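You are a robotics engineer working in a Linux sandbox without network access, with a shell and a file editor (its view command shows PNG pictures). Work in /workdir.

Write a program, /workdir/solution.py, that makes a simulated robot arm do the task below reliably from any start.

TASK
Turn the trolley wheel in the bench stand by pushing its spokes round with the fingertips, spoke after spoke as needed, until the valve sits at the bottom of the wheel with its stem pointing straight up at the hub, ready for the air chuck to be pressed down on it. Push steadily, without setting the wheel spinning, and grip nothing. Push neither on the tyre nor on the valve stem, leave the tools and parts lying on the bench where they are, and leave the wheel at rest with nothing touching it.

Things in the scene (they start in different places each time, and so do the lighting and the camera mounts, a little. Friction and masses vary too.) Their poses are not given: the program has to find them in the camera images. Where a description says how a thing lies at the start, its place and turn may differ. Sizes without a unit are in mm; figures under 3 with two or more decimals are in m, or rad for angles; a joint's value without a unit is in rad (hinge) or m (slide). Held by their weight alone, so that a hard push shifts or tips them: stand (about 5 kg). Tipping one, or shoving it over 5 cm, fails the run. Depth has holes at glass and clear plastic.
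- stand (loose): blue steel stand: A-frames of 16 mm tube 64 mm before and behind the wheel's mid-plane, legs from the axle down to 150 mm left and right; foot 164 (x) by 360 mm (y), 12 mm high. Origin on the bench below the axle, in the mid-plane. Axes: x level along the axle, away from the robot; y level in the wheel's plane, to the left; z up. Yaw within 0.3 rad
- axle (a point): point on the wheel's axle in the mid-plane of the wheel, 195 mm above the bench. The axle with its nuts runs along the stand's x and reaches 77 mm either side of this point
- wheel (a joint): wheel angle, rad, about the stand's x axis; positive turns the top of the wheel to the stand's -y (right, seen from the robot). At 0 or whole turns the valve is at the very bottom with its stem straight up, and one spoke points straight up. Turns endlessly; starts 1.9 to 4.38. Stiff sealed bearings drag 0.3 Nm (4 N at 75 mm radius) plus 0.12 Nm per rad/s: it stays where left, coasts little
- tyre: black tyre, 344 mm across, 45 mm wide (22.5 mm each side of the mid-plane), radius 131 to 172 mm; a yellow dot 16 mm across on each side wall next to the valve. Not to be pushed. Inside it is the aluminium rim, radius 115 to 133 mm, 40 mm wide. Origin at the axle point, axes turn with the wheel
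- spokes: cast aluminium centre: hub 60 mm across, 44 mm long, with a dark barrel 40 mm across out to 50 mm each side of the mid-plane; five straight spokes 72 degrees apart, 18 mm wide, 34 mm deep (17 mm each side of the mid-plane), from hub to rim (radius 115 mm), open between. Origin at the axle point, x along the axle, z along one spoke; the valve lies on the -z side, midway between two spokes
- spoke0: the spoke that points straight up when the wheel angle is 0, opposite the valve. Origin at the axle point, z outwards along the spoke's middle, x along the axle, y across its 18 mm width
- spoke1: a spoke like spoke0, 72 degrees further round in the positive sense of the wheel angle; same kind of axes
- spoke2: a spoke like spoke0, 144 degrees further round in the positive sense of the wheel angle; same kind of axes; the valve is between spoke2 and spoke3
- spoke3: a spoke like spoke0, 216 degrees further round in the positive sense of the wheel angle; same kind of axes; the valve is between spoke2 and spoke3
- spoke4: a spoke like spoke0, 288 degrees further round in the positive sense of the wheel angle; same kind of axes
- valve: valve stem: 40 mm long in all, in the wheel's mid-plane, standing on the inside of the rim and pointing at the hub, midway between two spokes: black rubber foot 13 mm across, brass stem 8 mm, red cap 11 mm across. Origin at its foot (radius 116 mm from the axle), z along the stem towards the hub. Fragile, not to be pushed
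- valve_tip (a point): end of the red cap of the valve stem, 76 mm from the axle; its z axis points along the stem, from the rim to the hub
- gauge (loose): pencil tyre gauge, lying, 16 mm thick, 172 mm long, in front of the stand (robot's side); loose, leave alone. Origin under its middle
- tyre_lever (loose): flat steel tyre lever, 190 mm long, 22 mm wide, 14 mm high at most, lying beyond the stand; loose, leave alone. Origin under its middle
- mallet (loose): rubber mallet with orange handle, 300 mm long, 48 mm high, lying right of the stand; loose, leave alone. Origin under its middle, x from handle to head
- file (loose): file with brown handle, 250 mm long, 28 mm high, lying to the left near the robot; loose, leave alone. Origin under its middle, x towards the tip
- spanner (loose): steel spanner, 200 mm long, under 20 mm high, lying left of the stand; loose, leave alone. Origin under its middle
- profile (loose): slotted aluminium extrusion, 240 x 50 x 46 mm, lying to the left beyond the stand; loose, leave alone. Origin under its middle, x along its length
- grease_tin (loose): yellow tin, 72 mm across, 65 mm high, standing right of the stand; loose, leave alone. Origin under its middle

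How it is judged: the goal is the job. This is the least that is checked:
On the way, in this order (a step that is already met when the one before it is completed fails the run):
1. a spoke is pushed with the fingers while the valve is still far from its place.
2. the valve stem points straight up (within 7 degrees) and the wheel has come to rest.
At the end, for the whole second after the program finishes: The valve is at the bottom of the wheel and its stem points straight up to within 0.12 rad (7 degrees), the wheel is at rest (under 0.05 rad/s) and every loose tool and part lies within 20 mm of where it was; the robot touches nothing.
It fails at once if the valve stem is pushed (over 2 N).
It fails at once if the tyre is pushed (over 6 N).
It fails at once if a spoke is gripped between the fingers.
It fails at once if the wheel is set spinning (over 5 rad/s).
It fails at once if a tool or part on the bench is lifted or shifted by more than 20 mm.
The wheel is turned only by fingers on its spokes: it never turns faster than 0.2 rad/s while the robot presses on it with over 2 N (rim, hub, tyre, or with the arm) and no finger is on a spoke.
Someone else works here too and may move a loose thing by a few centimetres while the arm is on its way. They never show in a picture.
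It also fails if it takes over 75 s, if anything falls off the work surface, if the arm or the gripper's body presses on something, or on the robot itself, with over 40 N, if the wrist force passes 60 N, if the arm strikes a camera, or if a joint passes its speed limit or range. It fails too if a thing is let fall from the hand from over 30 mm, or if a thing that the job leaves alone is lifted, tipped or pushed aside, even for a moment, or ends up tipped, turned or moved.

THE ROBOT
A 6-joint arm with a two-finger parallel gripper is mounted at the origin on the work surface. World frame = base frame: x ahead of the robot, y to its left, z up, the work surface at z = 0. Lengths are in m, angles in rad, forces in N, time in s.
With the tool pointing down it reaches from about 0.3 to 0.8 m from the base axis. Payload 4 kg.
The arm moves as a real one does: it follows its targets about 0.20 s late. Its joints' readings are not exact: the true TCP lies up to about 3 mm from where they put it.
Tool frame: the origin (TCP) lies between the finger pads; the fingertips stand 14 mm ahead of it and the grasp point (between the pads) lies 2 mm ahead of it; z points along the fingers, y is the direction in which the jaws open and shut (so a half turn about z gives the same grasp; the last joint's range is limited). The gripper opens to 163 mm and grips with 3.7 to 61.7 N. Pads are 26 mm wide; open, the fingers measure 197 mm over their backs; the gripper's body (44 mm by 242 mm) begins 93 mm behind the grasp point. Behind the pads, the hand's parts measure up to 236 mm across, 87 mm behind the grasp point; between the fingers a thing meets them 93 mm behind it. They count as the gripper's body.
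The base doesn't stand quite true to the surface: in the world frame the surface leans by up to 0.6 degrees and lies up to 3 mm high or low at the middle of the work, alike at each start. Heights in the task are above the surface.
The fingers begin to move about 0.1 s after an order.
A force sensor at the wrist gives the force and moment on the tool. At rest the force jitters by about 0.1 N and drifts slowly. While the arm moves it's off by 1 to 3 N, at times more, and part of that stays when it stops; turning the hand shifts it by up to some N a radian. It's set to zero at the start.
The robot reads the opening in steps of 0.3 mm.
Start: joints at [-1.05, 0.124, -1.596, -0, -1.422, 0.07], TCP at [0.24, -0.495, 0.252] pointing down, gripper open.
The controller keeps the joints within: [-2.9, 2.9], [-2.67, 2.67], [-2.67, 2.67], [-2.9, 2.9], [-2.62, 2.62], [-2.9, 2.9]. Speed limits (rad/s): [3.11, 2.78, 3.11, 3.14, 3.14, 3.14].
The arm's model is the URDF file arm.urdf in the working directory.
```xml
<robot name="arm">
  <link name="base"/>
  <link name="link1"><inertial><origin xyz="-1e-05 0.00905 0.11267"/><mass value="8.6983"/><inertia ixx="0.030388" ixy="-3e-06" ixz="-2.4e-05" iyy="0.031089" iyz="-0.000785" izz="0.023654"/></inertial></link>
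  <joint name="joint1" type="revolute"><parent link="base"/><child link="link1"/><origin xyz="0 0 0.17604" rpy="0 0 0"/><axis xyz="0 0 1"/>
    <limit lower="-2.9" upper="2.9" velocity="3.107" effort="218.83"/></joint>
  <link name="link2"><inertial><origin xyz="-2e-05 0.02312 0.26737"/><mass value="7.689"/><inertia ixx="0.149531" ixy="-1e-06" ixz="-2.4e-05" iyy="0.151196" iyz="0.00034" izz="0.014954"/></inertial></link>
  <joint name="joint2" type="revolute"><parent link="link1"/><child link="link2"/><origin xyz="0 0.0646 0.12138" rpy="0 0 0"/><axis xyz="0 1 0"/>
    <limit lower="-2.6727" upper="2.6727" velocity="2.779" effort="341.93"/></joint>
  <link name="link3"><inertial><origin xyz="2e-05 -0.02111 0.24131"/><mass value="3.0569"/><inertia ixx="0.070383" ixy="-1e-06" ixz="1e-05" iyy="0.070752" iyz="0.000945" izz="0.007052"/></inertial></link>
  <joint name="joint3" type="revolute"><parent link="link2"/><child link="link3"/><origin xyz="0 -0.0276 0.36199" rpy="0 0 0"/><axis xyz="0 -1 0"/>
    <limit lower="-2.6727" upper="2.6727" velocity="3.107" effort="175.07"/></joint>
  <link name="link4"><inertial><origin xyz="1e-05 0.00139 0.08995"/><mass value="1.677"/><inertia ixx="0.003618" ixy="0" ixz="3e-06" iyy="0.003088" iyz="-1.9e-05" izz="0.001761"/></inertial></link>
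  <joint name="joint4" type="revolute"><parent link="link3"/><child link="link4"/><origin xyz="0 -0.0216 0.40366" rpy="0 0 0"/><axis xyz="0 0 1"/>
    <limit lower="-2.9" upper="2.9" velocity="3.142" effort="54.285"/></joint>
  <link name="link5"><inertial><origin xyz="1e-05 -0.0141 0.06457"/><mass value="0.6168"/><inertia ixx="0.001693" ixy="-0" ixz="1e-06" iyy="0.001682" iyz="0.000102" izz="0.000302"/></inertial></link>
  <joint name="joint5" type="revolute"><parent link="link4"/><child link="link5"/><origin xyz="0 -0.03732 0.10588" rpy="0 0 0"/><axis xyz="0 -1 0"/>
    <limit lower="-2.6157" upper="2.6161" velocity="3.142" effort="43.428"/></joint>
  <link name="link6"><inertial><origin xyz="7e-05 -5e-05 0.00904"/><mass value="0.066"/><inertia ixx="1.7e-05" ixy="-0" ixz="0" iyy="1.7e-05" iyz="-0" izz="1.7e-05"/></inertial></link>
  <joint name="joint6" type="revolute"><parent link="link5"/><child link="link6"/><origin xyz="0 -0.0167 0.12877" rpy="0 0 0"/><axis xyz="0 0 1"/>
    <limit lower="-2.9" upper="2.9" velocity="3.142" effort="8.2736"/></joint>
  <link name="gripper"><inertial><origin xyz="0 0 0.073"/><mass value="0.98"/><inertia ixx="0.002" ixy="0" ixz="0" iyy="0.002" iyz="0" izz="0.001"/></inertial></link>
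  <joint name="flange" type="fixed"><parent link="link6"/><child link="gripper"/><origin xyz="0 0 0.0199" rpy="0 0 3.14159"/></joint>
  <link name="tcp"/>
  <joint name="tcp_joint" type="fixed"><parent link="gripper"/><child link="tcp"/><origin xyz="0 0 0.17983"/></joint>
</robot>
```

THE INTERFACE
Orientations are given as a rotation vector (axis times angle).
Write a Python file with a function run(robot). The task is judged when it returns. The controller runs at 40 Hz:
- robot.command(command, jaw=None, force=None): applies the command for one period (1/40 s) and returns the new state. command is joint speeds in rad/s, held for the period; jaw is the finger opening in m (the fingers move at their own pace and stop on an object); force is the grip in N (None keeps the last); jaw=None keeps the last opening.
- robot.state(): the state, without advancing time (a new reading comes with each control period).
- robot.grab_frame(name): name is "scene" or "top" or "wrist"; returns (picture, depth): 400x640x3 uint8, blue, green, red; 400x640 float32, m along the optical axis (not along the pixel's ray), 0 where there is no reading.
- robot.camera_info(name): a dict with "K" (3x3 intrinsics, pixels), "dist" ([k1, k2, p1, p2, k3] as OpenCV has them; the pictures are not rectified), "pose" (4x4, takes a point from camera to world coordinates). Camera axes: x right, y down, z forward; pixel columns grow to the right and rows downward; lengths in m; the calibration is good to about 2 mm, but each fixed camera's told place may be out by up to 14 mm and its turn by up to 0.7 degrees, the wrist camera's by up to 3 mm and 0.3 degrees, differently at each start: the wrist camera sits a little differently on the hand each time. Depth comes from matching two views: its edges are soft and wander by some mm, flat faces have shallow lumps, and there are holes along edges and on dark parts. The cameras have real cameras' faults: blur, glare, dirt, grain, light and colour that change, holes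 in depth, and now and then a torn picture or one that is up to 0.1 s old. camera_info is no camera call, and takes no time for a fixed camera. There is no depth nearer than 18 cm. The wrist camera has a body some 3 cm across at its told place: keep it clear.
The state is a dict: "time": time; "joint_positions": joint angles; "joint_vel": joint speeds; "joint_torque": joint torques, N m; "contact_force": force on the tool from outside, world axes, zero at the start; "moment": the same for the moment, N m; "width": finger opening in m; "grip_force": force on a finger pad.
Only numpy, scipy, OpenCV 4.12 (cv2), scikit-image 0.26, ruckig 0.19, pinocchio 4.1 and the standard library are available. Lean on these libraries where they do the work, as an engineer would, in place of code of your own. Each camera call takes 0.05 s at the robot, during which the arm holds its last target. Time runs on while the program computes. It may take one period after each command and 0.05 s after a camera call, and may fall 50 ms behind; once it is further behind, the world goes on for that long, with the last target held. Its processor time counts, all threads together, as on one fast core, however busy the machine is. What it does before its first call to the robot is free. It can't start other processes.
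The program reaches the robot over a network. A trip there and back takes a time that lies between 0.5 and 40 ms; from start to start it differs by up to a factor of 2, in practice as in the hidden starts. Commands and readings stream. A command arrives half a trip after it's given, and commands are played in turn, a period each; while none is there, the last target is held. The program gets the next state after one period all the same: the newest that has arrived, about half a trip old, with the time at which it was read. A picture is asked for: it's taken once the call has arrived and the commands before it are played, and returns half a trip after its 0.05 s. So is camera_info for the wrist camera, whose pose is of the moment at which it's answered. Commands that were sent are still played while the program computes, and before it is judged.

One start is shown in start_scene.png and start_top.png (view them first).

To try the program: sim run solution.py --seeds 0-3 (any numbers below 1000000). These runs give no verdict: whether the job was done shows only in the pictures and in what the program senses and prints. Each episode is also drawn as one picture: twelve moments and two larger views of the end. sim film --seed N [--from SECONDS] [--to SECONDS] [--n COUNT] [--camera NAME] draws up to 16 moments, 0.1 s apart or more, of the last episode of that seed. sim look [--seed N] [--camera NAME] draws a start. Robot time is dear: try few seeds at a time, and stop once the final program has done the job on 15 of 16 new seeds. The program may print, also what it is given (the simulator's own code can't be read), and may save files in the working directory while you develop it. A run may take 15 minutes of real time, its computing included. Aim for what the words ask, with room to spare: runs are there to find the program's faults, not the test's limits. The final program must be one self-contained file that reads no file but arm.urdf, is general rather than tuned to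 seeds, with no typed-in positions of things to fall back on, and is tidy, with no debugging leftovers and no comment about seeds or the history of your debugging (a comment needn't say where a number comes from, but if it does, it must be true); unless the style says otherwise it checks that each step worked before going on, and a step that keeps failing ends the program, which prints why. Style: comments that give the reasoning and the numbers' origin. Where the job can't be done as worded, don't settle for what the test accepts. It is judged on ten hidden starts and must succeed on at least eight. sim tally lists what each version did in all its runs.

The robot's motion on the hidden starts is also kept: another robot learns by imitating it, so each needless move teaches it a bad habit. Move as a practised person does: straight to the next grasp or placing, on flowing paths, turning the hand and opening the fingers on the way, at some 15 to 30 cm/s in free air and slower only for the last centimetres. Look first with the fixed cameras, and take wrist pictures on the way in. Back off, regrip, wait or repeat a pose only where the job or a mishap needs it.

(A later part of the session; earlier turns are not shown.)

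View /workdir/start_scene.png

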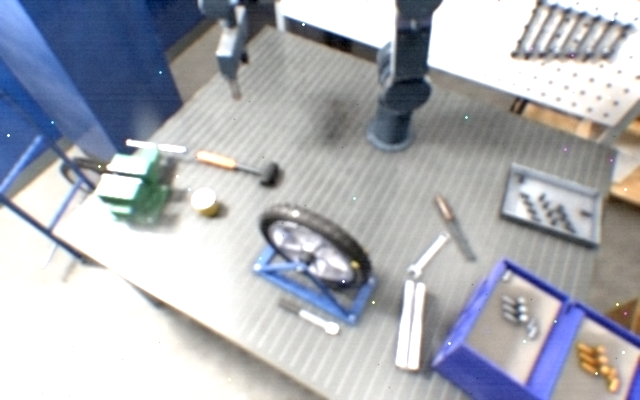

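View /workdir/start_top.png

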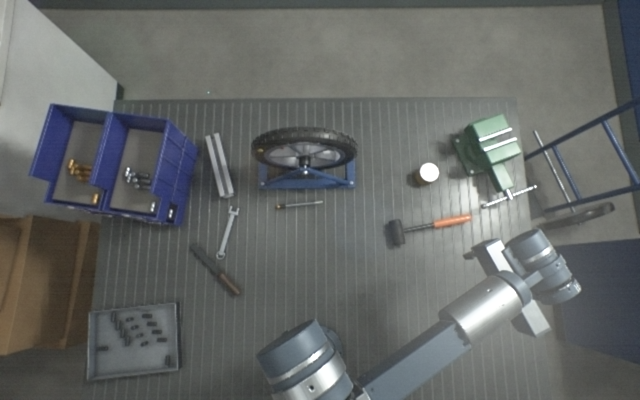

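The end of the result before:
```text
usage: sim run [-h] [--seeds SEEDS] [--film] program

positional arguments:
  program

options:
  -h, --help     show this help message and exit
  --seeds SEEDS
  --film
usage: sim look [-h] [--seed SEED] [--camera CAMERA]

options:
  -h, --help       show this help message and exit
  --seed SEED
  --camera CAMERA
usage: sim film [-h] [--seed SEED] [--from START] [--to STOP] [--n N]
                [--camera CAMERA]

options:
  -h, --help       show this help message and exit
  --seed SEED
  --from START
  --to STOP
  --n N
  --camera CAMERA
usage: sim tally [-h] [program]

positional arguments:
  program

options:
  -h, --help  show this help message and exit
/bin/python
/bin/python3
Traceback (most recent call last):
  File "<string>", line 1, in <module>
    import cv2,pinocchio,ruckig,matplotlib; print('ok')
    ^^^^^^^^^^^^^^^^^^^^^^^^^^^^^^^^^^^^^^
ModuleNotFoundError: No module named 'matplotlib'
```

```bash
cd /workdir; mkdir -p d; cat > grab.py <<'E'
import numpy as np, pickle, time, os
def run(robot):
    out={}
    for n in ("scene","top","wrist"):
        out[n]=(robot.grab_frame(n),robot.camera_info(n))
    out['state']=robot.state()
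    k=len(os.listdir('d'))
    pickle.dump(out,open(f'd/g{k}_{os.getpid()}.pkl','wb'))
    np.set_printoptions(precision=4,suppress=True)
    for n in ("scene","top","wrist"): print(n,out[n][1])
    print(out['state'])
E
sim run grab.py --seeds 0-3; ls d pics
```

```text
seed 0: ran (1.5 s)
  peaks (forces smoothed over 0.04 s; joint_speed as a share of its limit): {'wrist_N': 0.03, 'joint_speed': 0.0}
  printed:
    scene {'K': array([[403.8889,   0.    , 323.8333],
           [  0.    , 403.8889, 199.7222],
           [  0.    ,   0.    ,   1.    ]]), 'dist': array([0.0188, 0.    , 0.    , 0.    , 0.    ]), 'pose': array([[-0.4905,  0.7299, -0.4761,  1.0839],
           [ 0.8713,  0.4201, -0.2536,  0.2883],
           [ 0.0149, -0.5392, -0.842 ,  1.211 ],
           [ 0.    ,  0.    ,  0.    ,  1.    ]])}
    top {'K': array([[365.2889,   0.    , 319.5   ],
           [  0.    , 365.2889, 199.5   ],
           [  0.    ,   0.    ,   1.    ]]), 'dist': array([-0.05,  0.06,  0.  ,  0.  ,  0.  ]), 'pose': array([[-0.013 , -0.9818,  0.1897,  0.3137],
           [-0.9999,  0.0123, -0.0046, -0.0336],
           [ 0.0022, -0.1898, -0.9818,  1.3148],
           [ 0.    ,  0.    ,  0.    ,  1.    ]])}
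    wrist {'K': array([[387.35,   0.  , 329.25],
           [  0.  , 386.82, 203.15],
           [  0.  ,   0.  ,   1.  ]]), 'dist': array([-0.0568,  0.0683, -0.0002,  0.0008, -0.0218]), 'pose': array([[-0.8999, -0.4224, -0.1084,  0.2779],
           [-0.4361,  0.8721,  0.222 , -0.5548],
           [ 0.0007,  0.2471, -0.969 ,  0.4122],
           [ 0.    ,  0.    ,  0.    ,  1.    ]])}
    {'time': 0.1917, 'joint_positions': array([-1.0497,  0.1243, -1.597 ,  0.    , -1.4218,  0.0703]), 'joint_vel': array([-0.0007, -0.0014, -0.0005,  0.    ,  0.0008, -0.0023]), 'joint_torque': array([  0.1698, -38.8742,  23.4823,  -0.8573,  -0.0151,   0.0621]), 'contact_force': array([ 0.0599,  0.0327, -0.0096]), 'moment': array([ 0.0022, -0.0009, -0.0024]), 'grip_force': 0.0, 'width': 0.163332}
seed 1: ran (1.53 s)
  peaks (forces smoothed over 0.04 s; joint_speed as a share of its limit): {'wrist_N': 0.03, 'joint_speed': 0.0}
  printed:
    scene {'K': array([[403.8889,   0.    , 323.8333],
           [  0.    , 403.8889, 199.7222],
           [  0.    ,   0.    ,   1.    ]]), 'dist': array([0.0188, 0.    , 0.    , 0.    , 0.    ]), 'pose': array([[-0.4555,  0.747 , -0.4842,  1.0899],
           [ 0.8902,  0.3881, -0.2387,  0.2691],
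           [ 0.0096, -0.5397, -0.8418,  1.165 ],
           [ 0.    ,  0.    ,  0.    ,  1.    ]])}
    top {'K': array([[365.2889,   0.    , 319.5   ],
           [  0.    , 365.2889, 199.5   ],
           [  0.    ,   0.    ,   1.    ]]), 'dist': array([-0.05,  0.06,  0.  ,  0.  ,  0.  ]), 'pose': array([[-0.041 , -0.9793,  0.1984,  0.2864],
           [-0.9991,  0.0428,  0.0049, -0.02  ],
           [-0.0133, -0.198 , -0.9801,  1.3297],
           [ 0.    ,  0.    ,  0.    ,  1.    ]])}
    wrist {'K': array([[387.35,   0.  , 329.25],
           [  0.  , 386.82, 203.15],
           [  0.  ,   0.  ,   1.  ]]), 'dist': array([-0.0568,  0.0683, -0.0002,  0.0008, -0.0218]), 'pose': array([[-0.8999, -0.4224, -0.1084,  0.2779],
           [-0.4361,  0.8721,  0.222 , -0.5548],
           [ 0.0007,  0.2471, -0.969 ,  0.4122],
           [ 0.    ,  0.    ,  0.    ,  1.    ]])}
    {'time': 0.225, 'joint_positions': array([-1.0497,  0.1243, -1.5971,  0.    , -1.4218,  0.0703]), 'joint_vel': array([ 0.0008, -0.0002,  0.0015, -0.0001, -0.0013, -0.001 ]), 'joint_torque': array([  0.1272, -39.2481,  23.4972,  -0.7478,  -0.0463,   0.0023]), 'contact_force': array([-0.0522, -0.091 , -0.1232]), 'moment': array([ 0.0093, -0.0025, -0.0065]), 'grip_force': 0.0, 'width': 0.163332}
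seed 2: ran (1.52 s)
  peaks (forces smoothed over 0.04 s; joint_speed as a share of its limit): {'wrist_N': 0.03, 'joint_speed': 0.0}
  printed:
    scene {'K': array([[403.8889,   0.    , 323.8333],
           [  0.    , 403.8889, 199.7222],
           [  0.    ,   0.    ,   1.    ]]), 'dist': array([0.0188, 0.    , 0.    , 0.    , 0.    ]), 'pose': array([[-0.4887,  0.7322, -0.4743,  1.1005],
           [ 0.8724,  0.4073, -0.2702,  0.3008],
           [-0.0047, -0.5459, -0.8378,  1.1888],
           [ 0.    ,  0.    ,  0.    ,  1.    ]])}
    top {'K': array([[365.2889,   0.    , 319.5   ],
           [  0.    , 365.2889, 199.5   ],
           [  0.    ,   0.    ,   1.    ]]), 'dist': array([-0.05,  0.06,  0.  ,  0.  ,  0.  ]), 'pose': array([[-0.1122, -0.9739,  0.1971,  0.3049],
           [-0.9937,  0.1096, -0.0238, -0.0069],
           [ 0.0016, -0.1985, -0.9801,  1.3438],
           [ 0.    ,  0.    ,  0.    ,  1.    ]])}
    wrist {'K': array([[387.35,   0.  , 329.25],
           [  0.  , 386.82, 203.15],
           [  0.  ,   0.  ,   1.  ]]), 'dist': array([-0.0568,  0.0683, -0.0002,  0.0008, -0.0218]), 'pose': array([[-0.8999, -0.4224, -0.1084,  0.2779],
           [-0.4361,  0.8721,  0.222 , -0.5548],
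           [ 0.0007,  0.2471, -0.969 ,  0.4122],
           [ 0.    ,  0.    ,  0.    ,  1.    ]])}
    {'time': 0.2083, 'joint_positions': array([-1.0497,  0.1244, -1.597 ,  0.    , -1.4218,  0.0703]), 'joint_vel': array([ 0.0023, -0.0001, -0.0001, -0.0005,  0.0012,  0.0014]), 'joint_torque': array([  0.1525, -39.0841,  23.527 ,  -0.8441,  -0.0447,  -0.0031]), 'contact_force': array([-0.0103, -0.0315,  0.0004]), 'moment': array([0.0031, 0.0005, 0.0003]), 'grip_force': 0.0, 'width': 0.163332}
seed 3: ran (1.51 s)
  peaks (forces smoothed over 0.04 s; joint_speed as a share of its limit): {'wrist_N': 0.03, 'joint_speed': 0.0}
  printed:
    scene {'K': array([[403.8889,   0.    , 323.8333],
           [  0.    , 403.8889, 199.7222],
           [  0.    ,   0.    ,   1.    ]]), 'dist': array([0.0188, 0.    , 0.    , 0.    , 0.    ]), 'pose': array([[-0.4833,  0.7366, -0.4732,  1.1024],
           [ 0.8755,  0.4027, -0.2672,  0.2872],
           [-0.0062, -0.5434, -0.8395,  1.1906],
           [ 0.    ,  0.    ,  0.    ,  1.    ]])}
    top {'K': array([[365.2889,   0.    , 319.5   ],
           [  0.    , 365.2889, 199.5   ],
           [  0.    ,   0.    ,   1.    ]]), 'dist': array([-0.05,  0.06,  0.  ,  0.  ,  0.  ]), 'pose': array([[ 0.0234, -0.9862,  0.1638,  0.317 ],
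           [-0.9997, -0.0229,  0.0048, -0.0232],
           [-0.001 , -0.1639, -0.9865,  1.343 ],
           [ 0.    ,  0.    ,  0.    ,  1.    ]])}
    wrist {'K': array([[387.35,   0.  , 329.25],
           [  0.  , 386.82, 203.15],
           [  0.  ,   0.  ,   1.  ]]), 'dist': array([-0.0568,  0.0683, -0.0002,  0.0008, -0.0218]), 'pose': array([[-0.8999, -0.4224, -0.1084,  0.2779],
           [-0.4361,  0.8721,  0.222 , -0.5548],
           [ 0.0007,  0.2471, -0.969 ,  0.4122],
           [ 0.    ,  0.    ,  0.    ,  1.    ]])}
    {'time': 0.2, 'joint_positions': array([-1.0497,  0.1244, -1.597 ,  0.    , -1.4218,  0.0703]), 'joint_vel': array([-0.0001, -0.0005,  0.001 ,  0.0011, -0.0018,  0.0001]), 'joint_torque': array([  0.1588, -38.9169,  23.5041,  -0.8101,   0.0491,   0.0248]), 'contact_force': array([ 0.0308, -0.1346,  0.0371]), 'moment': array([-0.0018,  0.0053,  0.0017]), 'grip_force': 0.0, 'width': 0.163332}
4 run
d:
g0_953.pkl
g1_954.pkl
g2_950.pkl
g3_955.pkl

pics:
```

```bash
cd /workdir; cat > v.py <<'E'
import pickle,glob,cv2,numpy as np
rows=[]
for f in sorted(glob.glob('d/g*.pkl')):
    o=pickle.load(open(f,'rb'))
    r=[]
    for n,(x0,y0) in (('top',(220,90)),('scene',(220,180))):
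        (im,d),info=o[n]
        c=im[y0:y0+160,x0:x0+180]; dd=d[y0:y0+160,x0:x0+180]
        lo=np.percentile(dd[dd>0],.5)
        dc=cv2.applyColorMap(np.clip((dd-lo)/.45*255,0,255).astype(np.uint8),cv2.COLORMAP_TURBO); dc[dd==0]=0
        r+= [cv2.resize(c,None,fx=2.4,fy=2.4,interpolation=cv2.INTER_CUBIC),cv2.resize(dc,None,fx=2.4,fy=2.4,interpolation=cv2.INTER_NEAREST)]
    rows.append(np.hstack(r))
cv2.imwrite('a.png',np.vstack(rows))
cv2.imwrite('b.png',o['wrist'][0][0])
E
python v.py
```

View /workdir/a.png

View /workdir/b.png

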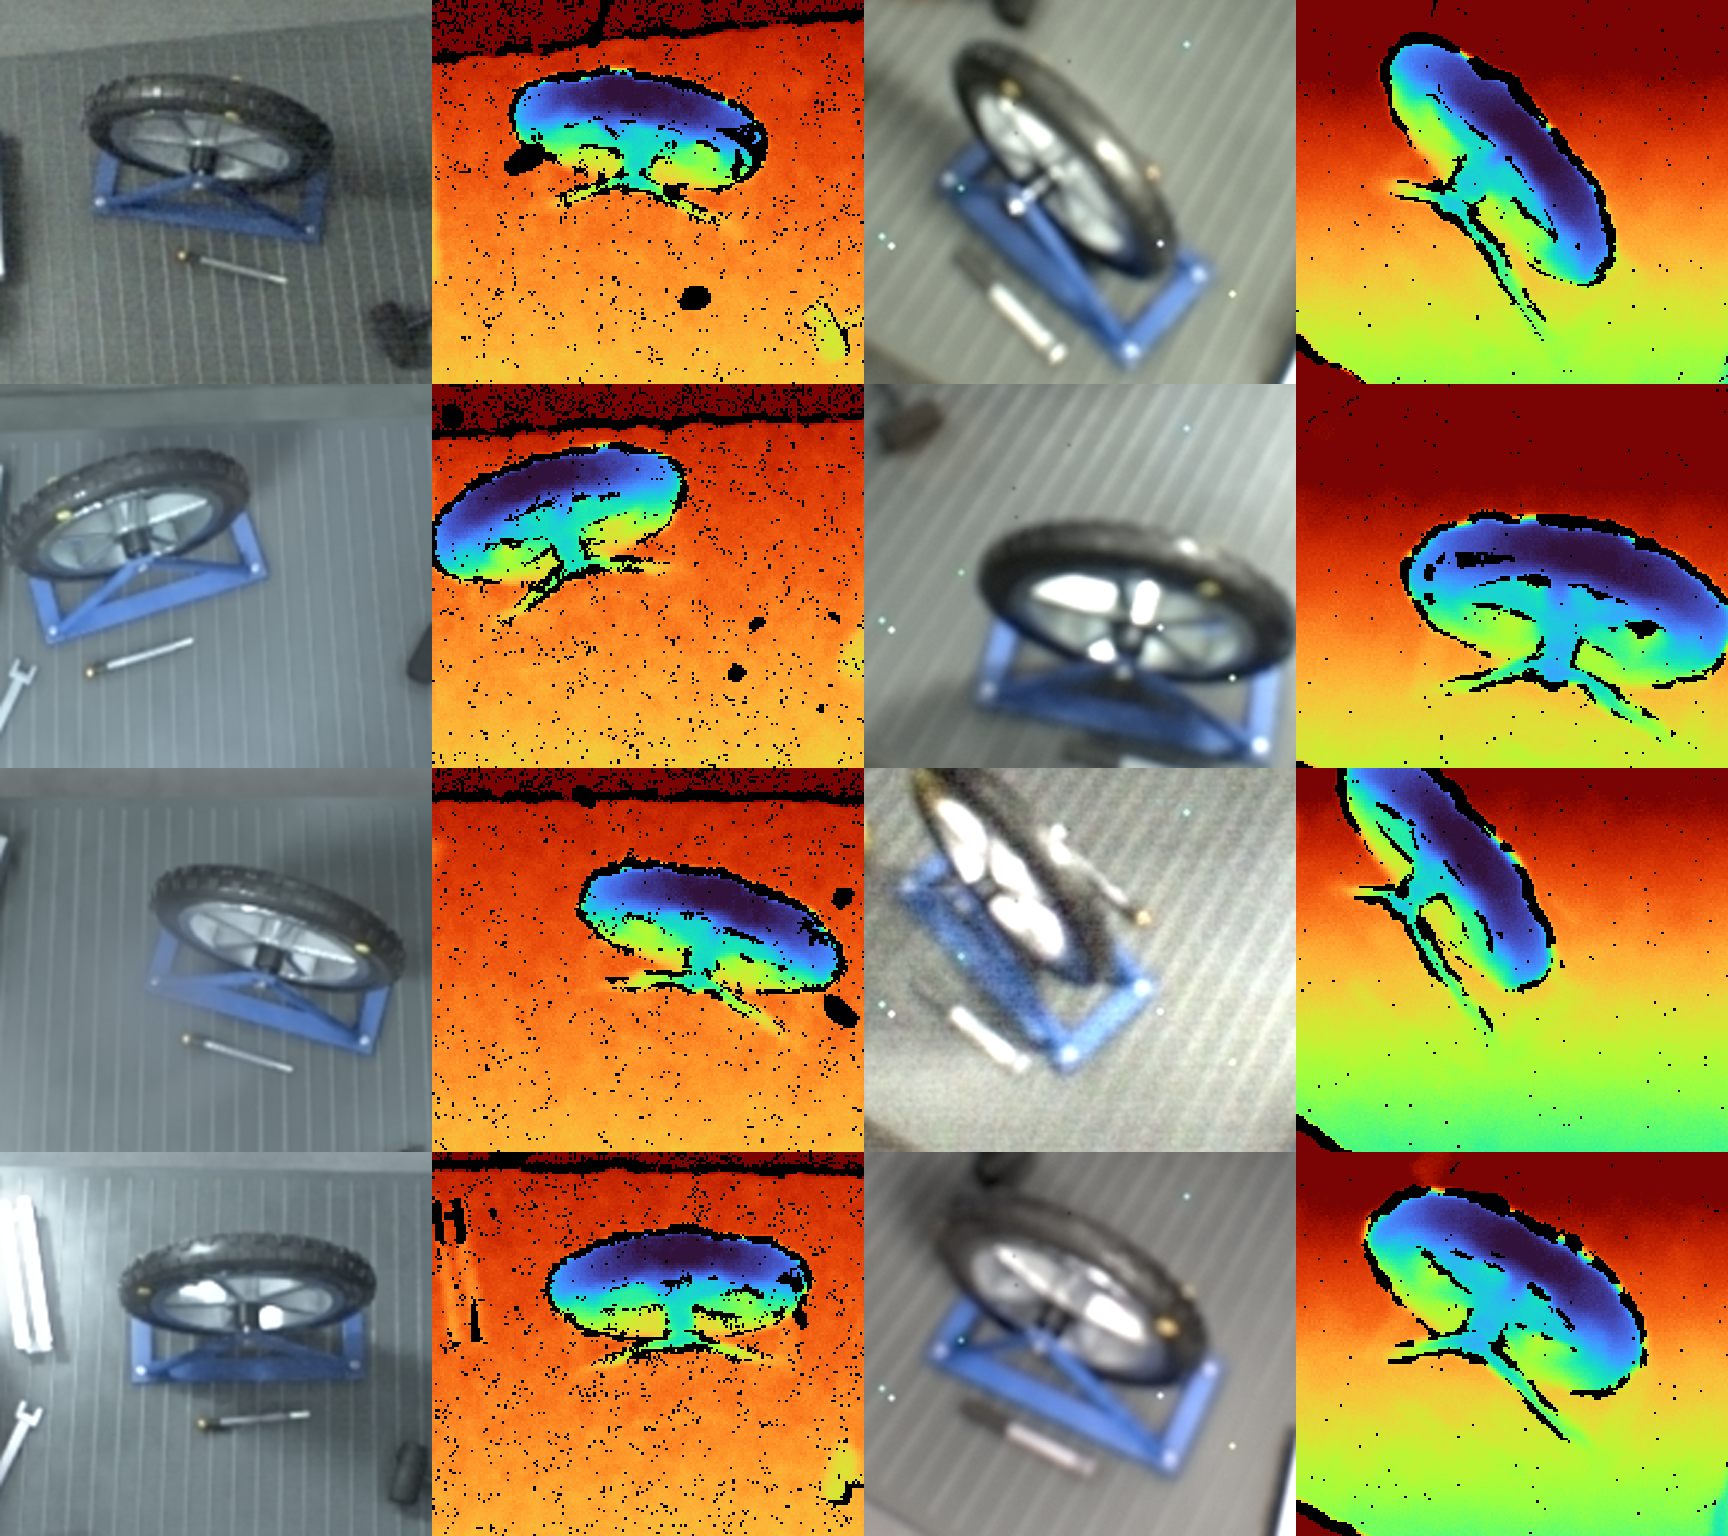

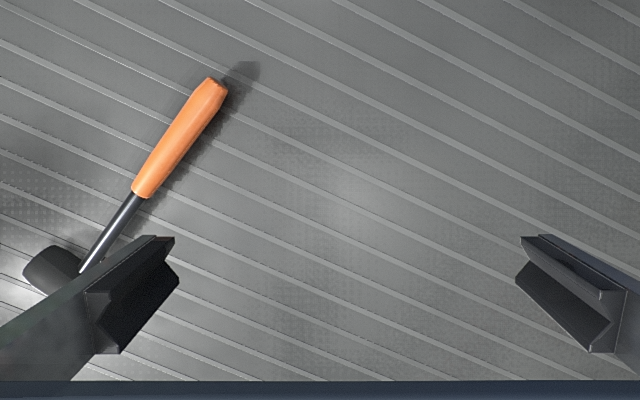

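```bash
cd /workdir; cat > lib.py <<'E'
import numpy as np, cv2, pinocchio as pin, pickle, glob
from scipy.optimize import least_squares
np.set_printoptions(precision=4,suppress=True,linewidth=160)
M=pin.buildModelFromUrdf('arm.urdf'); D=M.createData(); F=M.getFrameId('tcp')
def fk(q):
    pin.framesForwardKinematics(M,D,np.array(q,float)); return D.oMf[F].homogeneous.copy()
def ik(T,q):
    q=np.array(q,float)
    for i in range(200):
        c=fk(q); e=np.r_[T[:3,3]-c[:3,3],pin.log3(T[:3,:3]@c[:3,:3].T)]
        if np.abs(e).max()<1e-6: return q
        J=pin.computeFrameJacobian(M,D,q,F,pin.LOCAL_WORLD_ALIGNED)
        d=J.T@np.linalg.solve(J@J.T+1e-5*np.eye(6),e); q+=d*min(1,.3/np.abs(d).max())
    return q*np.nan
def rays(info):
    u,v=np.meshgrid(np.arange(640.),np.arange(400.))
    p=cv2.undistortPoints(np.dstack([u,v]).reshape(-1,1,2),info['K'],info['dist']).reshape(400,640,2)
    return np.dstack([p,np.ones((400,640))])
def cloud(d,info):
    return (rays(info)*d[...,None])@info['pose'][:3,:3].T+info['pose'][:3,3]
def Rz(a): return pin.exp3(np.array([0,0,a*1.]))
def Ry(a): return pin.exp3(np.array([0,a*1.,0]))
def Rx(a): return pin.exp3(np.array([a*1.,0,0]))
E
cat > t.py <<'E'
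from lib import *
for f in sorted(glob.glob('d/g*.pkl')):
    o=pickle.load(open(f,'rb'))
    T=fk(o['state']['joint_positions'])
    for n in ('top','scene'):
        (im,d),info=o[n]; P=cloud(d,info)[d>0]
        B=P[(P[:,2]<.03)&(P[:,2]>-.03)&(abs(P[:,0]-.55)<.2)&(abs(P[:,1])<.3)]
        P=P[(P[:,2]>.22)&(P[:,2]<.4)&(P[:,0]>.4)&(P[:,0]<.9)&(abs(P[:,1])<.3)]
        def res(x):
            L=(P-x[:3])@Rz(x[3]); return np.hypot(np.hypot(L[:,1],L[:,2])-.1505,L[:,0])-.022
        r=least_squares(res,[*np.median(P,0)[:2],.195,0],loss='cauchy',f_scale=.003)
        print(f,n,r.x,len(P),np.median(abs(r.fun)),np.median(B[:,2]))
print(T); print(np.linalg.inv(T)@o['wrist'][1]['pose'])
(im,d),info=o['wrist']
for X in (.55,.6,.65,.7):
  for tilt in (0,10,15,45):
    for y,z in((0,.27),(.075,.15),(-.075,.15)):
        T=np.eye(4); T[:3,:3]=Ry(np.pi/2+np.radians(tilt)); T[:3,3]=X-.01,y,z
        print(X,tilt,y,z,ik(T,[0,-.2,-2.4,0,.8 if tilt<30 else -.6,0]))
E
python t.py
```

```text
d/g0_953.pkl top [ 0.7133 -0.0114  0.201  -0.24  ] 2092 0.0028481480832383468 0.008667812489647209
d/g0_953.pkl scene [ 0.7003  0.0006  0.1832 -0.2345] 2449 0.0020915308885938212 -0.007059976073612084
d/g1_954.pkl top [0.7025 0.1331 0.1846 0.2695] 2053 0.002598451119290409 -0.009058647569959888
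d/g1_954.pkl scene [0.719  0.1147 0.1826 0.2645] 3278 0.0019495786156687386 -0.009906701845343147
d/g2_950.pkl top [ 0.6598 -0.0909  0.1948 -0.2906] 2146 0.0023961421975269796 0.005470882285242729
d/g2_950.pkl scene [ 0.6455 -0.0875  0.2019 -0.2922] 2668 0.0020659206110937647 0.012652082595855596
d/g3_955.pkl top [ 0.6765 -0.0236  0.2019  0.0478] 2130 0.0024812465559540323 0.011619418093576805
d/g3_955.pkl scene [ 0.6847 -0.0116  0.1936  0.0517] 3075 0.002980652358205965 0.006957742657402788
[[ 0.4357 -0.9001 -0.0008  0.2394]
 [-0.9001 -0.4357  0.0014 -0.4946]
 [-0.0016  0.0001 -1.      0.2517]
 [ 0.      0.      0.      1.    ]]
[[ 0.0005 -0.9694 -0.2455  0.0707]
 [ 1.      0.0003  0.0008 -0.0084]
 [-0.0007 -0.2455  0.9694 -0.1606]
 [ 0.      0.      0.      1.    ]]
0.55 0 0 0.27 [ 0.175  -0.4594 -2.7651  0.2579  0.7516 -3.332 ]
0.55 0 0.075 0.15 [ 0.4837  0.2796 -2.5691  0.5018  1.3124 -3.2809]
0.55 0 -0.075 0.15 [-0.1716  0.2816 -2.6396 -0.1757  1.3537 -3.1034]
0.55 10 0 0.27 [ 0.1498 -0.6932 -2.7238  0.4885  0.3185 -3.5828]
0.55 10 0.075 0.15 [ 0.4634 -0.0261 -2.6272  0.584   0.9246 -3.4338]
0.55 10 -0.075 0.15 [-0.1692 -0.0247 -2.7088 -0.2058  0.9464 -3.0498]
0.55 15 0 0.27 [ 0.0925 -0.7419 -2.6555  0.8424  0.1198 -3.9564]
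0.55 15 0.075 0.15 [ 0.4403 -0.1588 -2.6294  0.6664  0.7287 -3.5509]
0.55 15 -0.075 0.15 [-0.1664 -0.1579 -2.7218 -0.2389  0.7422 -3.0074]
0.55 45 0 0.27 [ 0.1236 -0.5663 -2.3527 -0.1599 -0.5795 -2.9199]
0.55 45 0.075 0.15 [ 0.3088 -0.36   -2.527  -0.8046 -0.3028 -2.1385]
0.55 45 -0.075 0.15 [-0.124  -0.3596 -2.4215  0.2905 -0.3103 -3.5069]
0.6 0 0 0.27 [ 0.1442 -0.2241 -2.6168  0.1958  0.8315 -3.2744]
0.6 0 0.075 0.15 [ 0.4039  0.3443 -2.4597  0.4253  1.2613 -3.2787]
0.6 0 -0.075 0.15 [-0.139   0.3456 -2.5192 -0.1444  1.2967 -3.1023]
0.6 10 0 0.27 [ 0.1353 -0.4195 -2.5889  0.3159  0.4418 -3.4053]
0.6 10 0.075 0.15 [ 0.3906  0.0988 -2.5042  0.4961  0.907  -3.3921]
0.6 10 -0.075 0.15 [-0.1372  0.0999 -2.5732 -0.1684  0.933  -3.0647]
0.6 15 0 0.27 [ 0.1206 -0.4752 -2.5427  0.4687  0.2601 -3.5653]
0.6 15 0.075 0.15 [ 0.3757 -0.0063 -2.5025  0.5626  0.7269 -3.4802]
0.6 15 -0.075 0.15 [-0.135  -0.0052 -2.5802 -0.192   0.7493 -3.0354]
0.6 45 0 0.27 [ 0.1064 -0.3881 -2.2333 -0.1521 -0.5188 -2.9339]
0.6 45 0.075 0.15 [ 0.2625 -0.1911 -2.3989 -0.8467 -0.2475 -2.1225]
0.6 45 -0.075 0.15 [-0.1069 -0.1899 -2.2903  0.2876 -0.2693 -3.4951]
0.65 0 0 0.27 [ 0.122  -0.0559 -2.4776  0.1617  0.8574 -3.2479]
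0.65 0 0.075 0.15 [ 0.3456  0.4106 -2.3444  0.3707  1.2082 -3.2786]
0.65 0 -0.075 0.15 [-0.1167  0.4115 -2.3961 -0.1235  1.2391 -3.1012]
0.65 10 0 0.27 [ 0.1173 -0.2216 -2.4545  0.2432  0.4988 -3.3357]
0.65 10 0.075 0.15 [ 0.3361  0.2054 -2.3799  0.4356  0.8784 -3.3698]
0.65 10 -0.075 0.15 [-0.1154  0.2063 -2.4404 -0.1447  0.9053 -3.072 ]
0.65 15 0 0.27 [ 0.1104 -0.2742 -2.4169  0.3388  0.3259 -3.4351]
0.65 15 0.075 0.15 [ 0.3256  0.1185 -2.3756  0.4939  0.7098 -3.4422]
0.65 15 -0.075 0.15 [-0.1137  0.1194 -2.4437 -0.1641  0.7356 -3.049 ]
0.65 45 0 0.27 [ 0.0935 -0.2279 -2.1079 -0.1428 -0.4825 -2.9487]
0.65 45 0.075 0.15 [ 0.2317 -0.0433 -2.2651 -0.8406 -0.2197 -2.1478]
0.65 45 -0.075 0.15 [-0.0933 -0.0417 -2.1584  0.2692 -0.2504 -3.4689]
0.7 0 0 0.27 [ 0.1056  0.0812 -2.3409  0.14    0.8562 -3.2336]
0.7 0 0.075 0.15 [ 0.3014  0.4789 -2.2238  0.3308  1.1529 -3.2801]
0.7 0 -0.075 0.15 [-0.1006  0.4795 -2.2698 -0.1089  1.1806 -3.1   ]
0.7 10 0 0.27 [ 0.1025 -0.0619 -2.3199  0.204   0.5207 -3.3013]
0.7 10 0.075 0.15 [ 0.2942  0.3026 -2.2529  0.3929  0.8419 -3.3583]
0.7 10 -0.075 0.15 [-0.0996  0.3032 -2.3073 -0.1287  0.8684 -3.0755]
0.7 15 0 0.27 [ 0.0983 -0.1096 -2.2862  0.2761  0.3551 -3.3758]
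0.7 15 0.075 0.15 [ 0.2863  0.2287 -2.2464  0.4475  0.6821 -3.4222]
0.7 15 -0.075 0.15 [-0.0983  0.2295 -2.308  -0.1462  0.709  -3.0558]
0.7 45 0 0.27 [ 0.0835 -0.0802 -1.976  -0.1316 -0.4657 -2.9647]
0.7 45 0.075 0.15 [ 0.212   0.0913 -2.1237 -0.7805 -0.213  -2.2215]
0.7 45 -0.075 0.15 [-0.0824  0.0928 -2.024   0.2395 -0.2478 -3.4324]
```

```bash
cd /workdir; sed -i '/np.set_print/,$d' grab.py; sim run grab.py --seeds 4-15 | grep seed; python t.py | grep pkl
```

```text
seed 4: ran (1.51 s)
seed 5: ran (1.5 s)
seed 6: ran (1.51 s)
seed 7: ran (1.54 s)
seed 8: ran (1.51 s)
seed 9: ran (1.53 s)
seed 10: ran (1.54 s)
seed 11: ran (1.52 s)
seed 12: ran (1.52 s)
seed 13: ran (1.52 s)
seed 14: ran (1.52 s)
seed 15: ran (1.52 s)
d/g0_953.pkl top [ 0.7133 -0.0114  0.201  -0.24  ] 2092 0.0028481480832383468 0.008667812489647209
d/g0_953.pkl scene [ 0.7003  0.0006  0.1832 -0.2345] 2449 0.0020915308885938212 -0.007059976073612084
d/g10_2348.pkl top [ 0.6465 -0.0734  0.1897 -0.2096] 1845 0.0022975639308165444 -0.0006785098219768138
d/g10_2348.pkl scene [ 0.6492 -0.0641  0.186  -0.2149] 2357 0.0020511426401237515 -0.007566744982018481
d/g11_2351.pkl top [ 0.4747 -0.0705  0.1972 -0.277 ] 1814 0.0018204584188195542 0.004055416446014926
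d/g11_2351.pkl scene [ 0.4815 -0.0838  0.1886 -0.2786] 2352 0.002406829147998807 -0.005577949185497366
d/g12_2923.pkl top [ 0.567   0.018   0.1879 -0.1928] 1767 0.0022972761231582622 -0.005323059950623099
d/g12_2923.pkl scene [ 0.5705  0.0083  0.1808 -0.2046] 2463 0.0020993154642584486 -0.01266085389967353
d/g13_2953.pkl top [0.702  0.0041 0.2025 0.1053] 2266 0.002569056326190129 0.009365817551285405
d/g13_2953.pkl scene [ 0.6873 -0.0053  0.1884  0.0985] 2921 0.0025001949847199417 -0.003905977549090389
d/g14_2956.pkl top [ 0.5729 -0.09    0.1956  0.2249] 1948 0.0018106743674418373 0.003125510445460611
d/g14_2956.pkl scene [ 0.5771 -0.091   0.1874  0.2185] 2782 0.0028366426231463595 -0.0006740989706010003
d/g15_2959.pkl top [ 0.6324  0.047   0.1982 -0.2712] 1988 0.002242538827688715 0.008470804487455075
d/g15_2959.pkl scene [ 0.6321  0.0494  0.1893 -0.2891] 2839 0.00225735110555712 -0.00023687981911368894
d/g1_954.pkl top [0.7025 0.1331 0.1846 0.2695] 2053 0.002598451119290409 -0.009058647569959888
d/g1_954.pkl scene [0.719  0.1147 0.1826 0.2645] 3278 0.0019495786156687386 -0.009906701845343147
d/g2_950.pkl top [ 0.6598 -0.0909  0.1948 -0.2906] 2146 0.0023961421975269796 0.005470882285242729
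d/g2_950.pkl scene [ 0.6455 -0.0875  0.2019 -0.2922] 2668 0.0020659206110937647 0.012652082595855596
d/g3_955.pkl top [ 0.6765 -0.0236  0.2019  0.0478] 2130 0.0024812465559540323 0.011619418093576805
d/g3_955.pkl scene [ 0.6847 -0.0116  0.1936  0.0517] 3075 0.002980652358205965 0.006957742657402788
d/g4_1685.pkl top [ 0.6757  0.0531  0.2084 -0.1502] 1701 0.006795068189845814 -0.01722208305210393
d/g4_1685.pkl scene [ 0.6986  0.0671  0.1994 -0.2453] 3031 0.0025076193729720274 0.009754498088875962
d/g5_1687.pkl top [ 0.6598  0.1507  0.196  -0.1582] 1944 0.0024221007986964926 0.005777481533446593
d/g5_1687.pkl scene [ 0.6569  0.158   0.191  -0.162 ] 3309 0.002368560967175446 -0.0006572315972122045
d/g6_1689.pkl top [ 0.6664  0.002   0.1879 -0.0552] 2095 0.002283532189506568 -0.002113973485050158
d/g6_1689.pkl scene [ 0.6715 -0.0045  0.1944 -0.0303] 2988 0.002333379274461431 0.0023113505890111075
d/g7_1684.pkl top [ 0.5781  0.0566  0.2038 -0.0663] 1968 0.0023346020090853643 0.01533689280265027
d/g7_1684.pkl scene [ 0.5955  0.0608  0.1958 -0.0686] 3083 0.002531093435786679 0.0051738779612902075
d/g8_2342.pkl top [0.6502 0.0838 0.2012 0.1605] 2026 0.0026628784554972394 0.012108355109135438
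d/g8_2342.pkl scene [0.6657 0.085  0.1876 0.1597] 3216 0.0023264577065543884 -0.0026929361012160147
d/g9_2345.pkl top [ 0.6342 -0.0081  0.1958  0.1558] 2024 0.002144921370834855 0.004619855043918708
d/g9_2345.pkl scene [ 0.6156 -0.004   0.1857  0.1701] 2646 0.0025564208124277885 -0.004452270540233894
```

```bash
cd /workdir; python -c "
import cv2,numpy as np
im=cv2.imread('b.png'); g=(255*(im/255.)**.55).astype(np.uint8)
a=cv2.resize(g[220:400,0:200],None,fx=4,fy=4,interpolation=cv2.INTER_CUBIC);b=cv2.resize(g[220:400,440:640],None,fx=4,fy=4,interpolation=cv2.INTER_CUBIC)
cv2.imwrite('a.png',np.hstack([a,b]))"; sim look --seed 11; sim look --seed 11 --camera foo; ls pics
```

View /workdir/a.png

```text
picture: /workdir/pics/look_1.png
look_1.png
refused: cameras: scene, top, wrist
```

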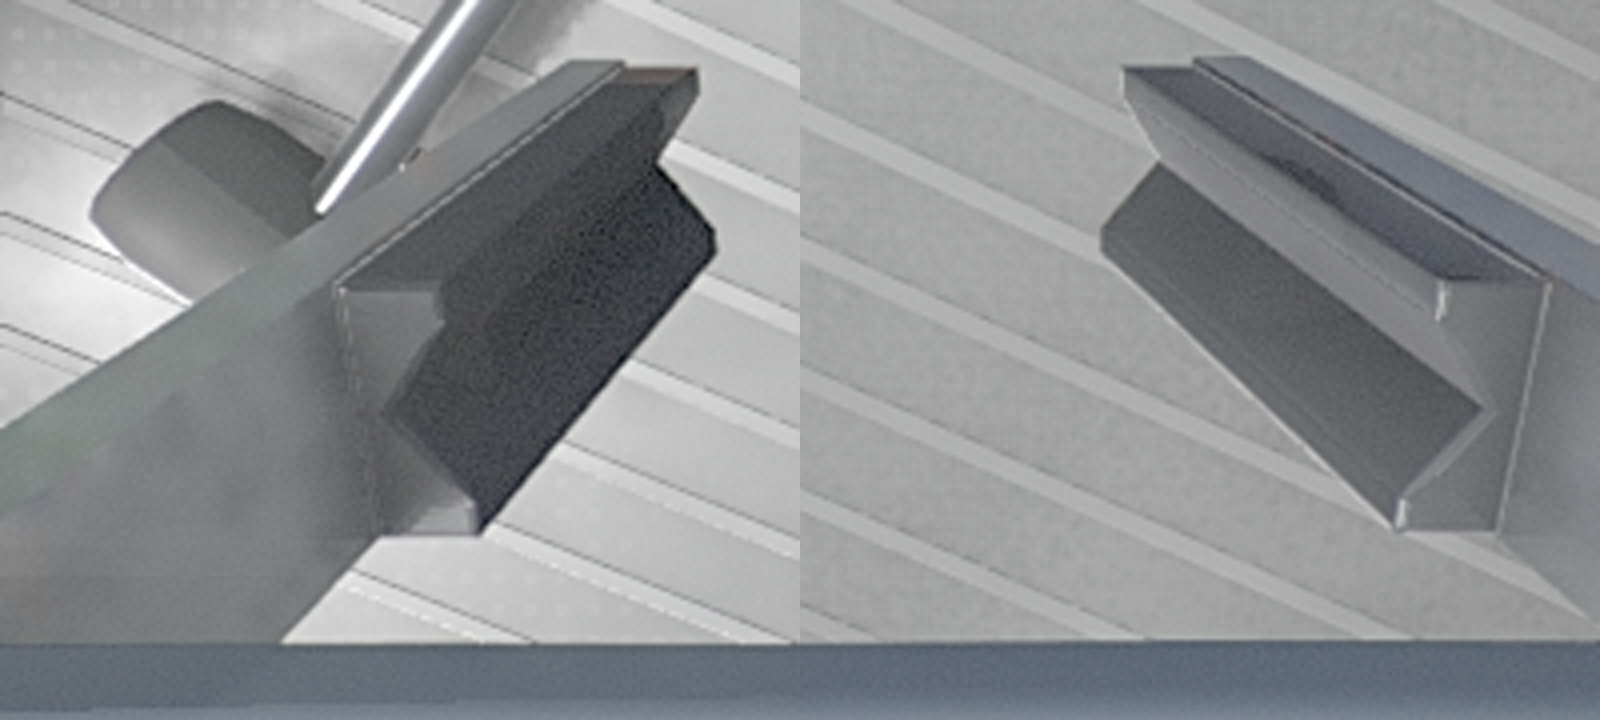

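```bash
cd /workdir; cat > k.py <<'E'
from lib import *
import itertools
o=pickle.load(open('d/g3_955.pkl','rb')); info=o['wrist'][1]
C=np.linalg.inv(fk(o['state']['joint_positions']))@info['pose']; R=rays(info)
for u,v in((174,237),(143,235),(70,279),(0,327),(552,234),(639,281),(84,292),(110,292)):
    d=C[:3,:3]@R[v,u]; t=(.013-C[0,3])/d[0]; print(u,v,(C[:3,3]+t*d)*1000)
def pose(X,Y,yaw,phi,psi,al,r=.068,back=0):
    Rr=Rz(yaw)@Rx(psi)@Ry(np.pi/2+al)@Rz(np.pi)
    tip=np.array([X,Y,.195])+Rz(yaw)@Rx(phi)@[-.004,0,r]
    T=np.eye(4);T[:3,:3]=Rr;T[:3,3]=tip-Rr[:,2]*(.014+back);return T
for al in (38,42,46,50):
 for k in (0,.3,.5,.65,.8):
  W=[]
  for X,Y,yaw in itertools.product((.46,.52,.6,.73),(-.16,0,.16),(-.3,0,.3)):
    Q=[];q=ik(pose(X,Y,yaw,0,0,np.radians(al)),[0,-.3,-2.2,0,-.6,0]);q0=q
    for sg in (1,-1):
      q=q0;P=[q]
      for s in np.radians(np.arange(3,109,3)):
        q=ik(pose(X,Y,yaw,sg*(s+.35*s/1.9),sg*min(k*s,1.2),np.radians(al)),q);P.append(q)
      P=np.array(P);W.append([*abs(P[:,2:]).max(0),-abs(P[:,4]).min(),abs(np.diff(P,axis=0)).max()/np.radians(3),np.ptp(P[:,3])])
  print(al,k,np.nanmax(W,0),np.nanmean(W,0)[-2:],np.isnan(W).any(1).sum())
E
python k.py
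```

```text
174 237 [ 13.     -78.6586   4.4139]
143 235 [ 13.     -94.172    7.0693]
70 279 [ 13.     -97.6445 -39.626 ]
0 327 [ 13.     -97.0249 -69.0832]
552 234 [13.     95.4213  8.6058]
639 281 [ 13.      97.128  -40.9603]
84 292 [ 13.     -86.8931 -49.1122]
110 292 [ 13.     -78.5266 -49.0439]
38 0 [ 2.9248  1.9183  1.1108  2.0322 -0.02    3.9845  1.6624] [0.6626 0.4905] 4
38 0.3 [ 3.0399  3.5699  1.3654  4.2165 -0.0351  8.7506  3.1106] [1.406  1.2189] 2
38 0.5 [ 2.9949  2.3787  1.5813  1.665  -0.1096  4.9819  3.087 ] [1.6359 1.4242] 8
38 0.65 [ 2.9652  2.3859  1.7124  1.665  -0.127   5.5169  3.0942] [1.974  1.4943] 8
38 0.8 [ 2.9519  2.3859  1.7405  1.8218 -0.0184 12.4707  3.0942] [2.472  1.4848] 7
42 0 [ 2.8491  1.2421  1.0984  1.9173 -0.1366  0.9737  0.7871] [0.4562 0.3608] 0
42 0.3 [ 2.9792  2.0976  1.3717  2.1278 -0.1087  2.813   2.6578] [0.9895 1.1224] 4
42 0.5 [ 2.9165  2.166   1.6038  1.5704 -0.0471 14.7113  2.7263] [1.5586 1.3588] 7
42 0.65 [ 2.8861  2.2282  1.7437  1.5778 -0.0203 14.4942  3.1648] [1.9696 1.4569] 5
42 0.8 [ 2.9447  2.926   1.7739  1.7164 -0.0506 12.2359  3.745 ] [2.3767 1.5319] 4
46 0 [ 2.7738  1.0179  1.094   1.8002 -0.2632  0.5602  0.4704] [0.3698 0.2624] 0
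46 0.3 [ 2.9133  1.6621  1.3822  1.5229 -0.0206  5.2031  2.1069] [0.8898 1.0215] 3
46 0.5 [ 3.1548  2.6343  1.6286  1.6608 -0.1098  5.7378  3.3315] [1.5066 1.412 ] 0
46 0.65 [ 3.2111  2.6157  1.7768  1.5504 -0.1449  5.7679  3.3314] [1.7604 1.5306] 0
46 0.8 [ 3.2283  2.6157  1.8088  1.5504 -0.1585  6.3293  3.3314] [2.0273 1.5311] 0
50 0 [ 2.6991  0.8721  1.0981  1.6823 -0.3738  0.4404  0.3046] [0.3132 0.199 ] 0
50 0.3 [ 2.851   1.4112  1.3965  1.4589 -0.1272  3.4264  1.9546] [0.8226 0.9763] 0
50 0.5 [ 3.0622  2.2846  1.6558  1.402  -0.2414  3.0761  2.8789] [1.2202 1.3253] 0
50 0.65 [ 3.077   2.3964  1.8114  1.4288 -0.2712  3.4423  2.9907] [1.4765 1.4583] 0
50 0.8 [ 3.0727  2.3964  1.8451  1.4288 -0.2832  3.9312  2.9907] [1.7374 1.4588] 0
```

```bash
cd /workdir; cat > v.py <<'E'
from lib import *
T=[]
for f in sorted(glob.glob('d/g*.pkl'))[:12]:
    o=pickle.load(open(f,'rb'))
    H=np.full((260,400),-.1)
    for n in ('top','scene'):
        (im,d),info=o[n]; P=cloud(d,info)[d>0]
        i=((1.1-P[:,0])/.005).astype(int); j=((1-P[:,1])/.005).astype(int); m=(i>=0)&(i<260)&(j>=0)&(j<400)
        np.maximum.at(H,(i[m],j[m]),P[m,2])
    c=cv2.applyColorMap(np.clip(H/.45*255,0,255).astype(np.uint8),cv2.COLORMAP_TURBO); cv2.putText(c,f[2:5],(5,15),0,.5,(255,255,255)); T.append(c)
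cv2.imwrite('a.png',np.vstack([np.hstack(T[i:i+4]) for i in (0,4,8)]))
o=pickle.load(open(glob.glob('d/g4_*')[0],'rb'));(im,d),info=o['top']
cv2.imwrite('b.png',np.hstack([im,cv2.applyColorMap(np.clip((d-.9)/.6*255,0,255).astype(np.uint8),cv2.COLORMAP_TURBO)]))
E
python v.py
```

View /workdir/a.png

View /workdir/b.png

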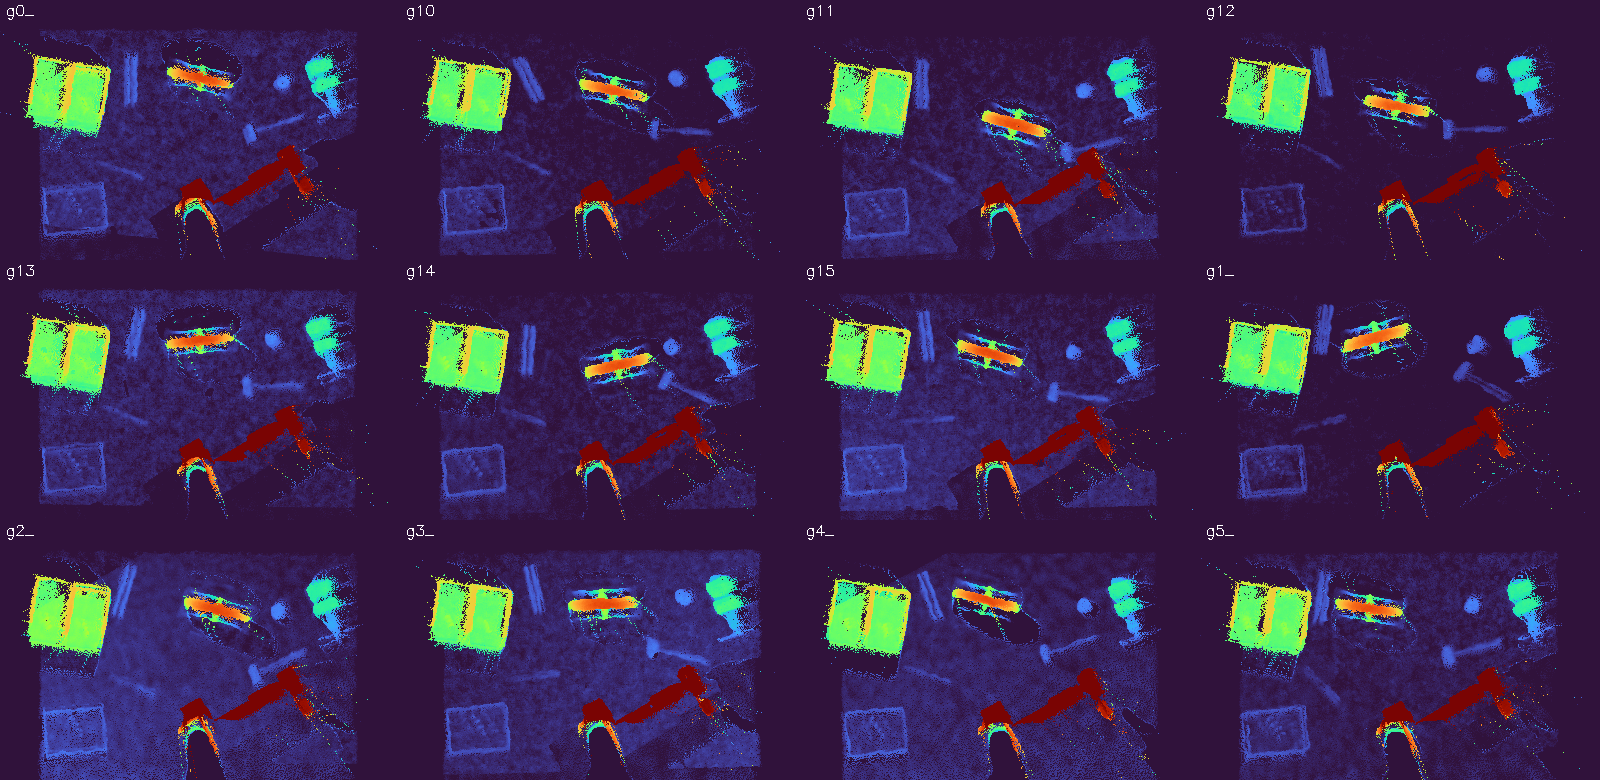

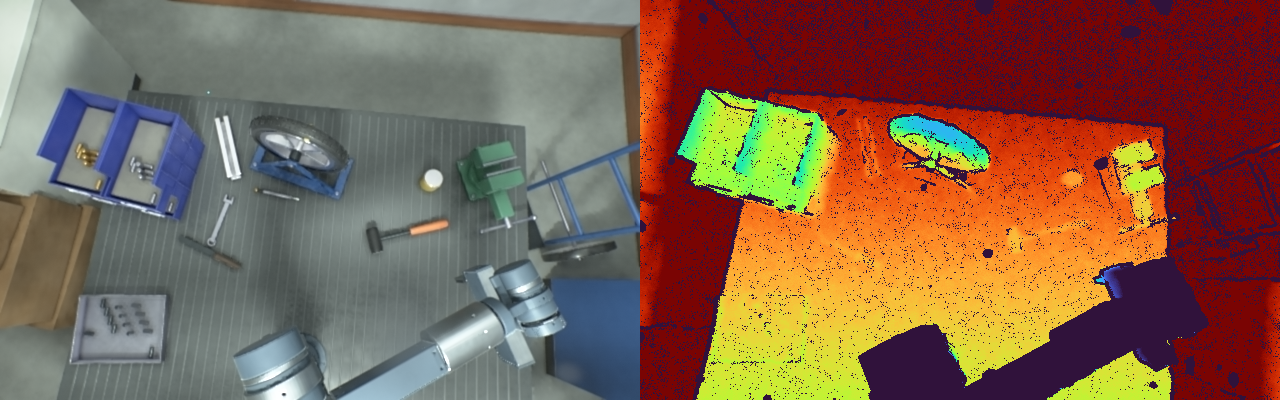

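```bash
cd /workdir; cat > k.py <<'E'
from lib import *
import itertools
def pose(X,Y,yaw,phi,psi,al,back=0):
    r=.115-.024/np.cos(al)-.018*np.tan(al)
    Rr=Rz(yaw)@Rx(psi)@Ry(np.pi/2+al)@Rz(np.pi)
    tip=np.array([X,Y,.195])+Rz(yaw)@Rx(phi)@[-.002,0,r]
    T=np.eye(4);T[:3,:3]=Rr;T[:3,3]=tip-Rr[:,2]*(.014+back);return T
for X in (.45,.48,.52,.57,.65,.74):
 for al in (42,46,50,54):
  out=[]
  for k in (0,.25,.5):
   W=[]
   for Y,yaw in itertools.product((-.16,0,.16),(-.3,0,.3)):
    a=np.radians(al);q0=ik(pose(X,Y,yaw,0,0,a),[0,-.3,-2.2,0,-.6,0])
    for sg in (1,-1):
      q=q0;P=[]
      for s in np.radians(np.arange(0,-81,-6)): q=ik(pose(X,Y,yaw,sg*(s-.4),sg*k*s,a),q)
      q=ik(pose(X,Y,yaw,sg*(s-.63),sg*k*s,a),q);e=q
      for s in np.radians(np.arange(-78,73,5)):
        q=ik(pose(X,Y,yaw,sg*(s-.4),sg*k*s,a),q);P.append(q)
      P=np.array(P);W.append([max(abs(P[:,2]).max(),abs(e[2])),-abs(P[:,4]).min(),abs(np.diff(P,axis=0)).max()/np.radians(5)])
   out.append(np.round(np.max(W,0),2))
  print(X,al,*out)
E
python k.py
```

```text
0.45 42 [ 2.85 -0.49  0.47] [ 2.92 -0.52  0.95] [ 3.09 -0.6   1.73]
0.45 46 [ 2.77 -0.56  0.39] [ 2.84 -0.57  0.83] [ 3.   -0.6   1.54]
0.45 50 [ 2.69 -0.63  0.32] [ 2.76 -0.63  0.73] [ 2.93 -0.57  1.37]
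0.45 54 [ 2.61 -0.7   0.25] [ 2.68 -0.69  0.64] [ 2.86 -0.6   1.27]
0.48 42 [ 2.77 -0.42  0.45] [ 2.83 -0.41  0.95] [ 2.95 -0.37  1.82]
0.48 46 [ 2.7  -0.5   0.37] [ 2.76 -0.49  0.82] [ 2.9  -0.38  1.59]
0.48 50 [ 2.62 -0.57  0.3 ] [ 2.69 -0.56  0.72] [ 2.84 -0.43  1.5 ]
0.48 54 [ 2.53 -0.65  0.24] [ 2.61 -0.63  0.64] [ 2.78 -0.5   1.54]
0.52 42 [ 2.67 -0.35  0.44] [ 2.73 -0.32  1.08] [ 2.86 -0.13  3.54]
0.52 46 [ 2.6  -0.44  0.35] [ 2.66 -0.42  0.86] [ 2.8  -0.22  2.6 ]
0.52 50 [ 2.52 -0.52  0.28] [ 2.59 -0.5   0.73] [ 2.74 -0.32  2.12]
0.52 54 [ 2.44 -0.61  0.22] [ 2.52 -0.56  0.64] [ 2.68 -0.43  1.84]
0.57 42 [ 2.55 -0.28  0.42] [ 2.61 -0.26  1.38] [nan nan nan]
0.57 46 [ 2.47 -0.37  0.33] [ 2.54 -0.36  1.  ] [nan nan nan]
0.57 50 [ 2.39 -0.47  0.26] [ 2.46 -0.43  0.79] [ 2.62 -0.26  2.75]
0.57 54 [ 2.31 -0.56  0.2 ] [ 2.39 -0.49  0.66] [ 2.56 -0.37  2.03]
0.65 42 [ 2.34 -0.21  0.48] [ 2.41 -0.17  2.04] [nan nan nan]
0.65 46 [ 2.27 -0.32  0.3 ] [ 2.33 -0.28  1.24] [ 2.43 -0.05  7.85]
0.65 50 [ 2.19 -0.43  0.23] [ 2.26 -0.35  0.9 ] [ 2.41 -0.21  3.28]
0.65 54 [ 2.1  -0.54  0.17] [ 2.19 -0.43  0.72] [ 2.35 -0.32  2.25]
0.74 42 [ 2.1  -0.21  0.45] [ 2.17 -0.13  2.58] [nan nan nan]
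0.74 46 [ 2.02 -0.33  0.25] [ 2.08 -0.25  1.33] [ 2.19 -0.08  6.69]
0.74 50 [ 1.93 -0.44  0.19] [ 2.01 -0.34  0.92] [ 2.16 -0.21  3.24]
0.74 54 [ 1.85 -0.55  0.14] [ 1.93 -0.43  0.71] [ 2.1  -0.32  2.24]
```

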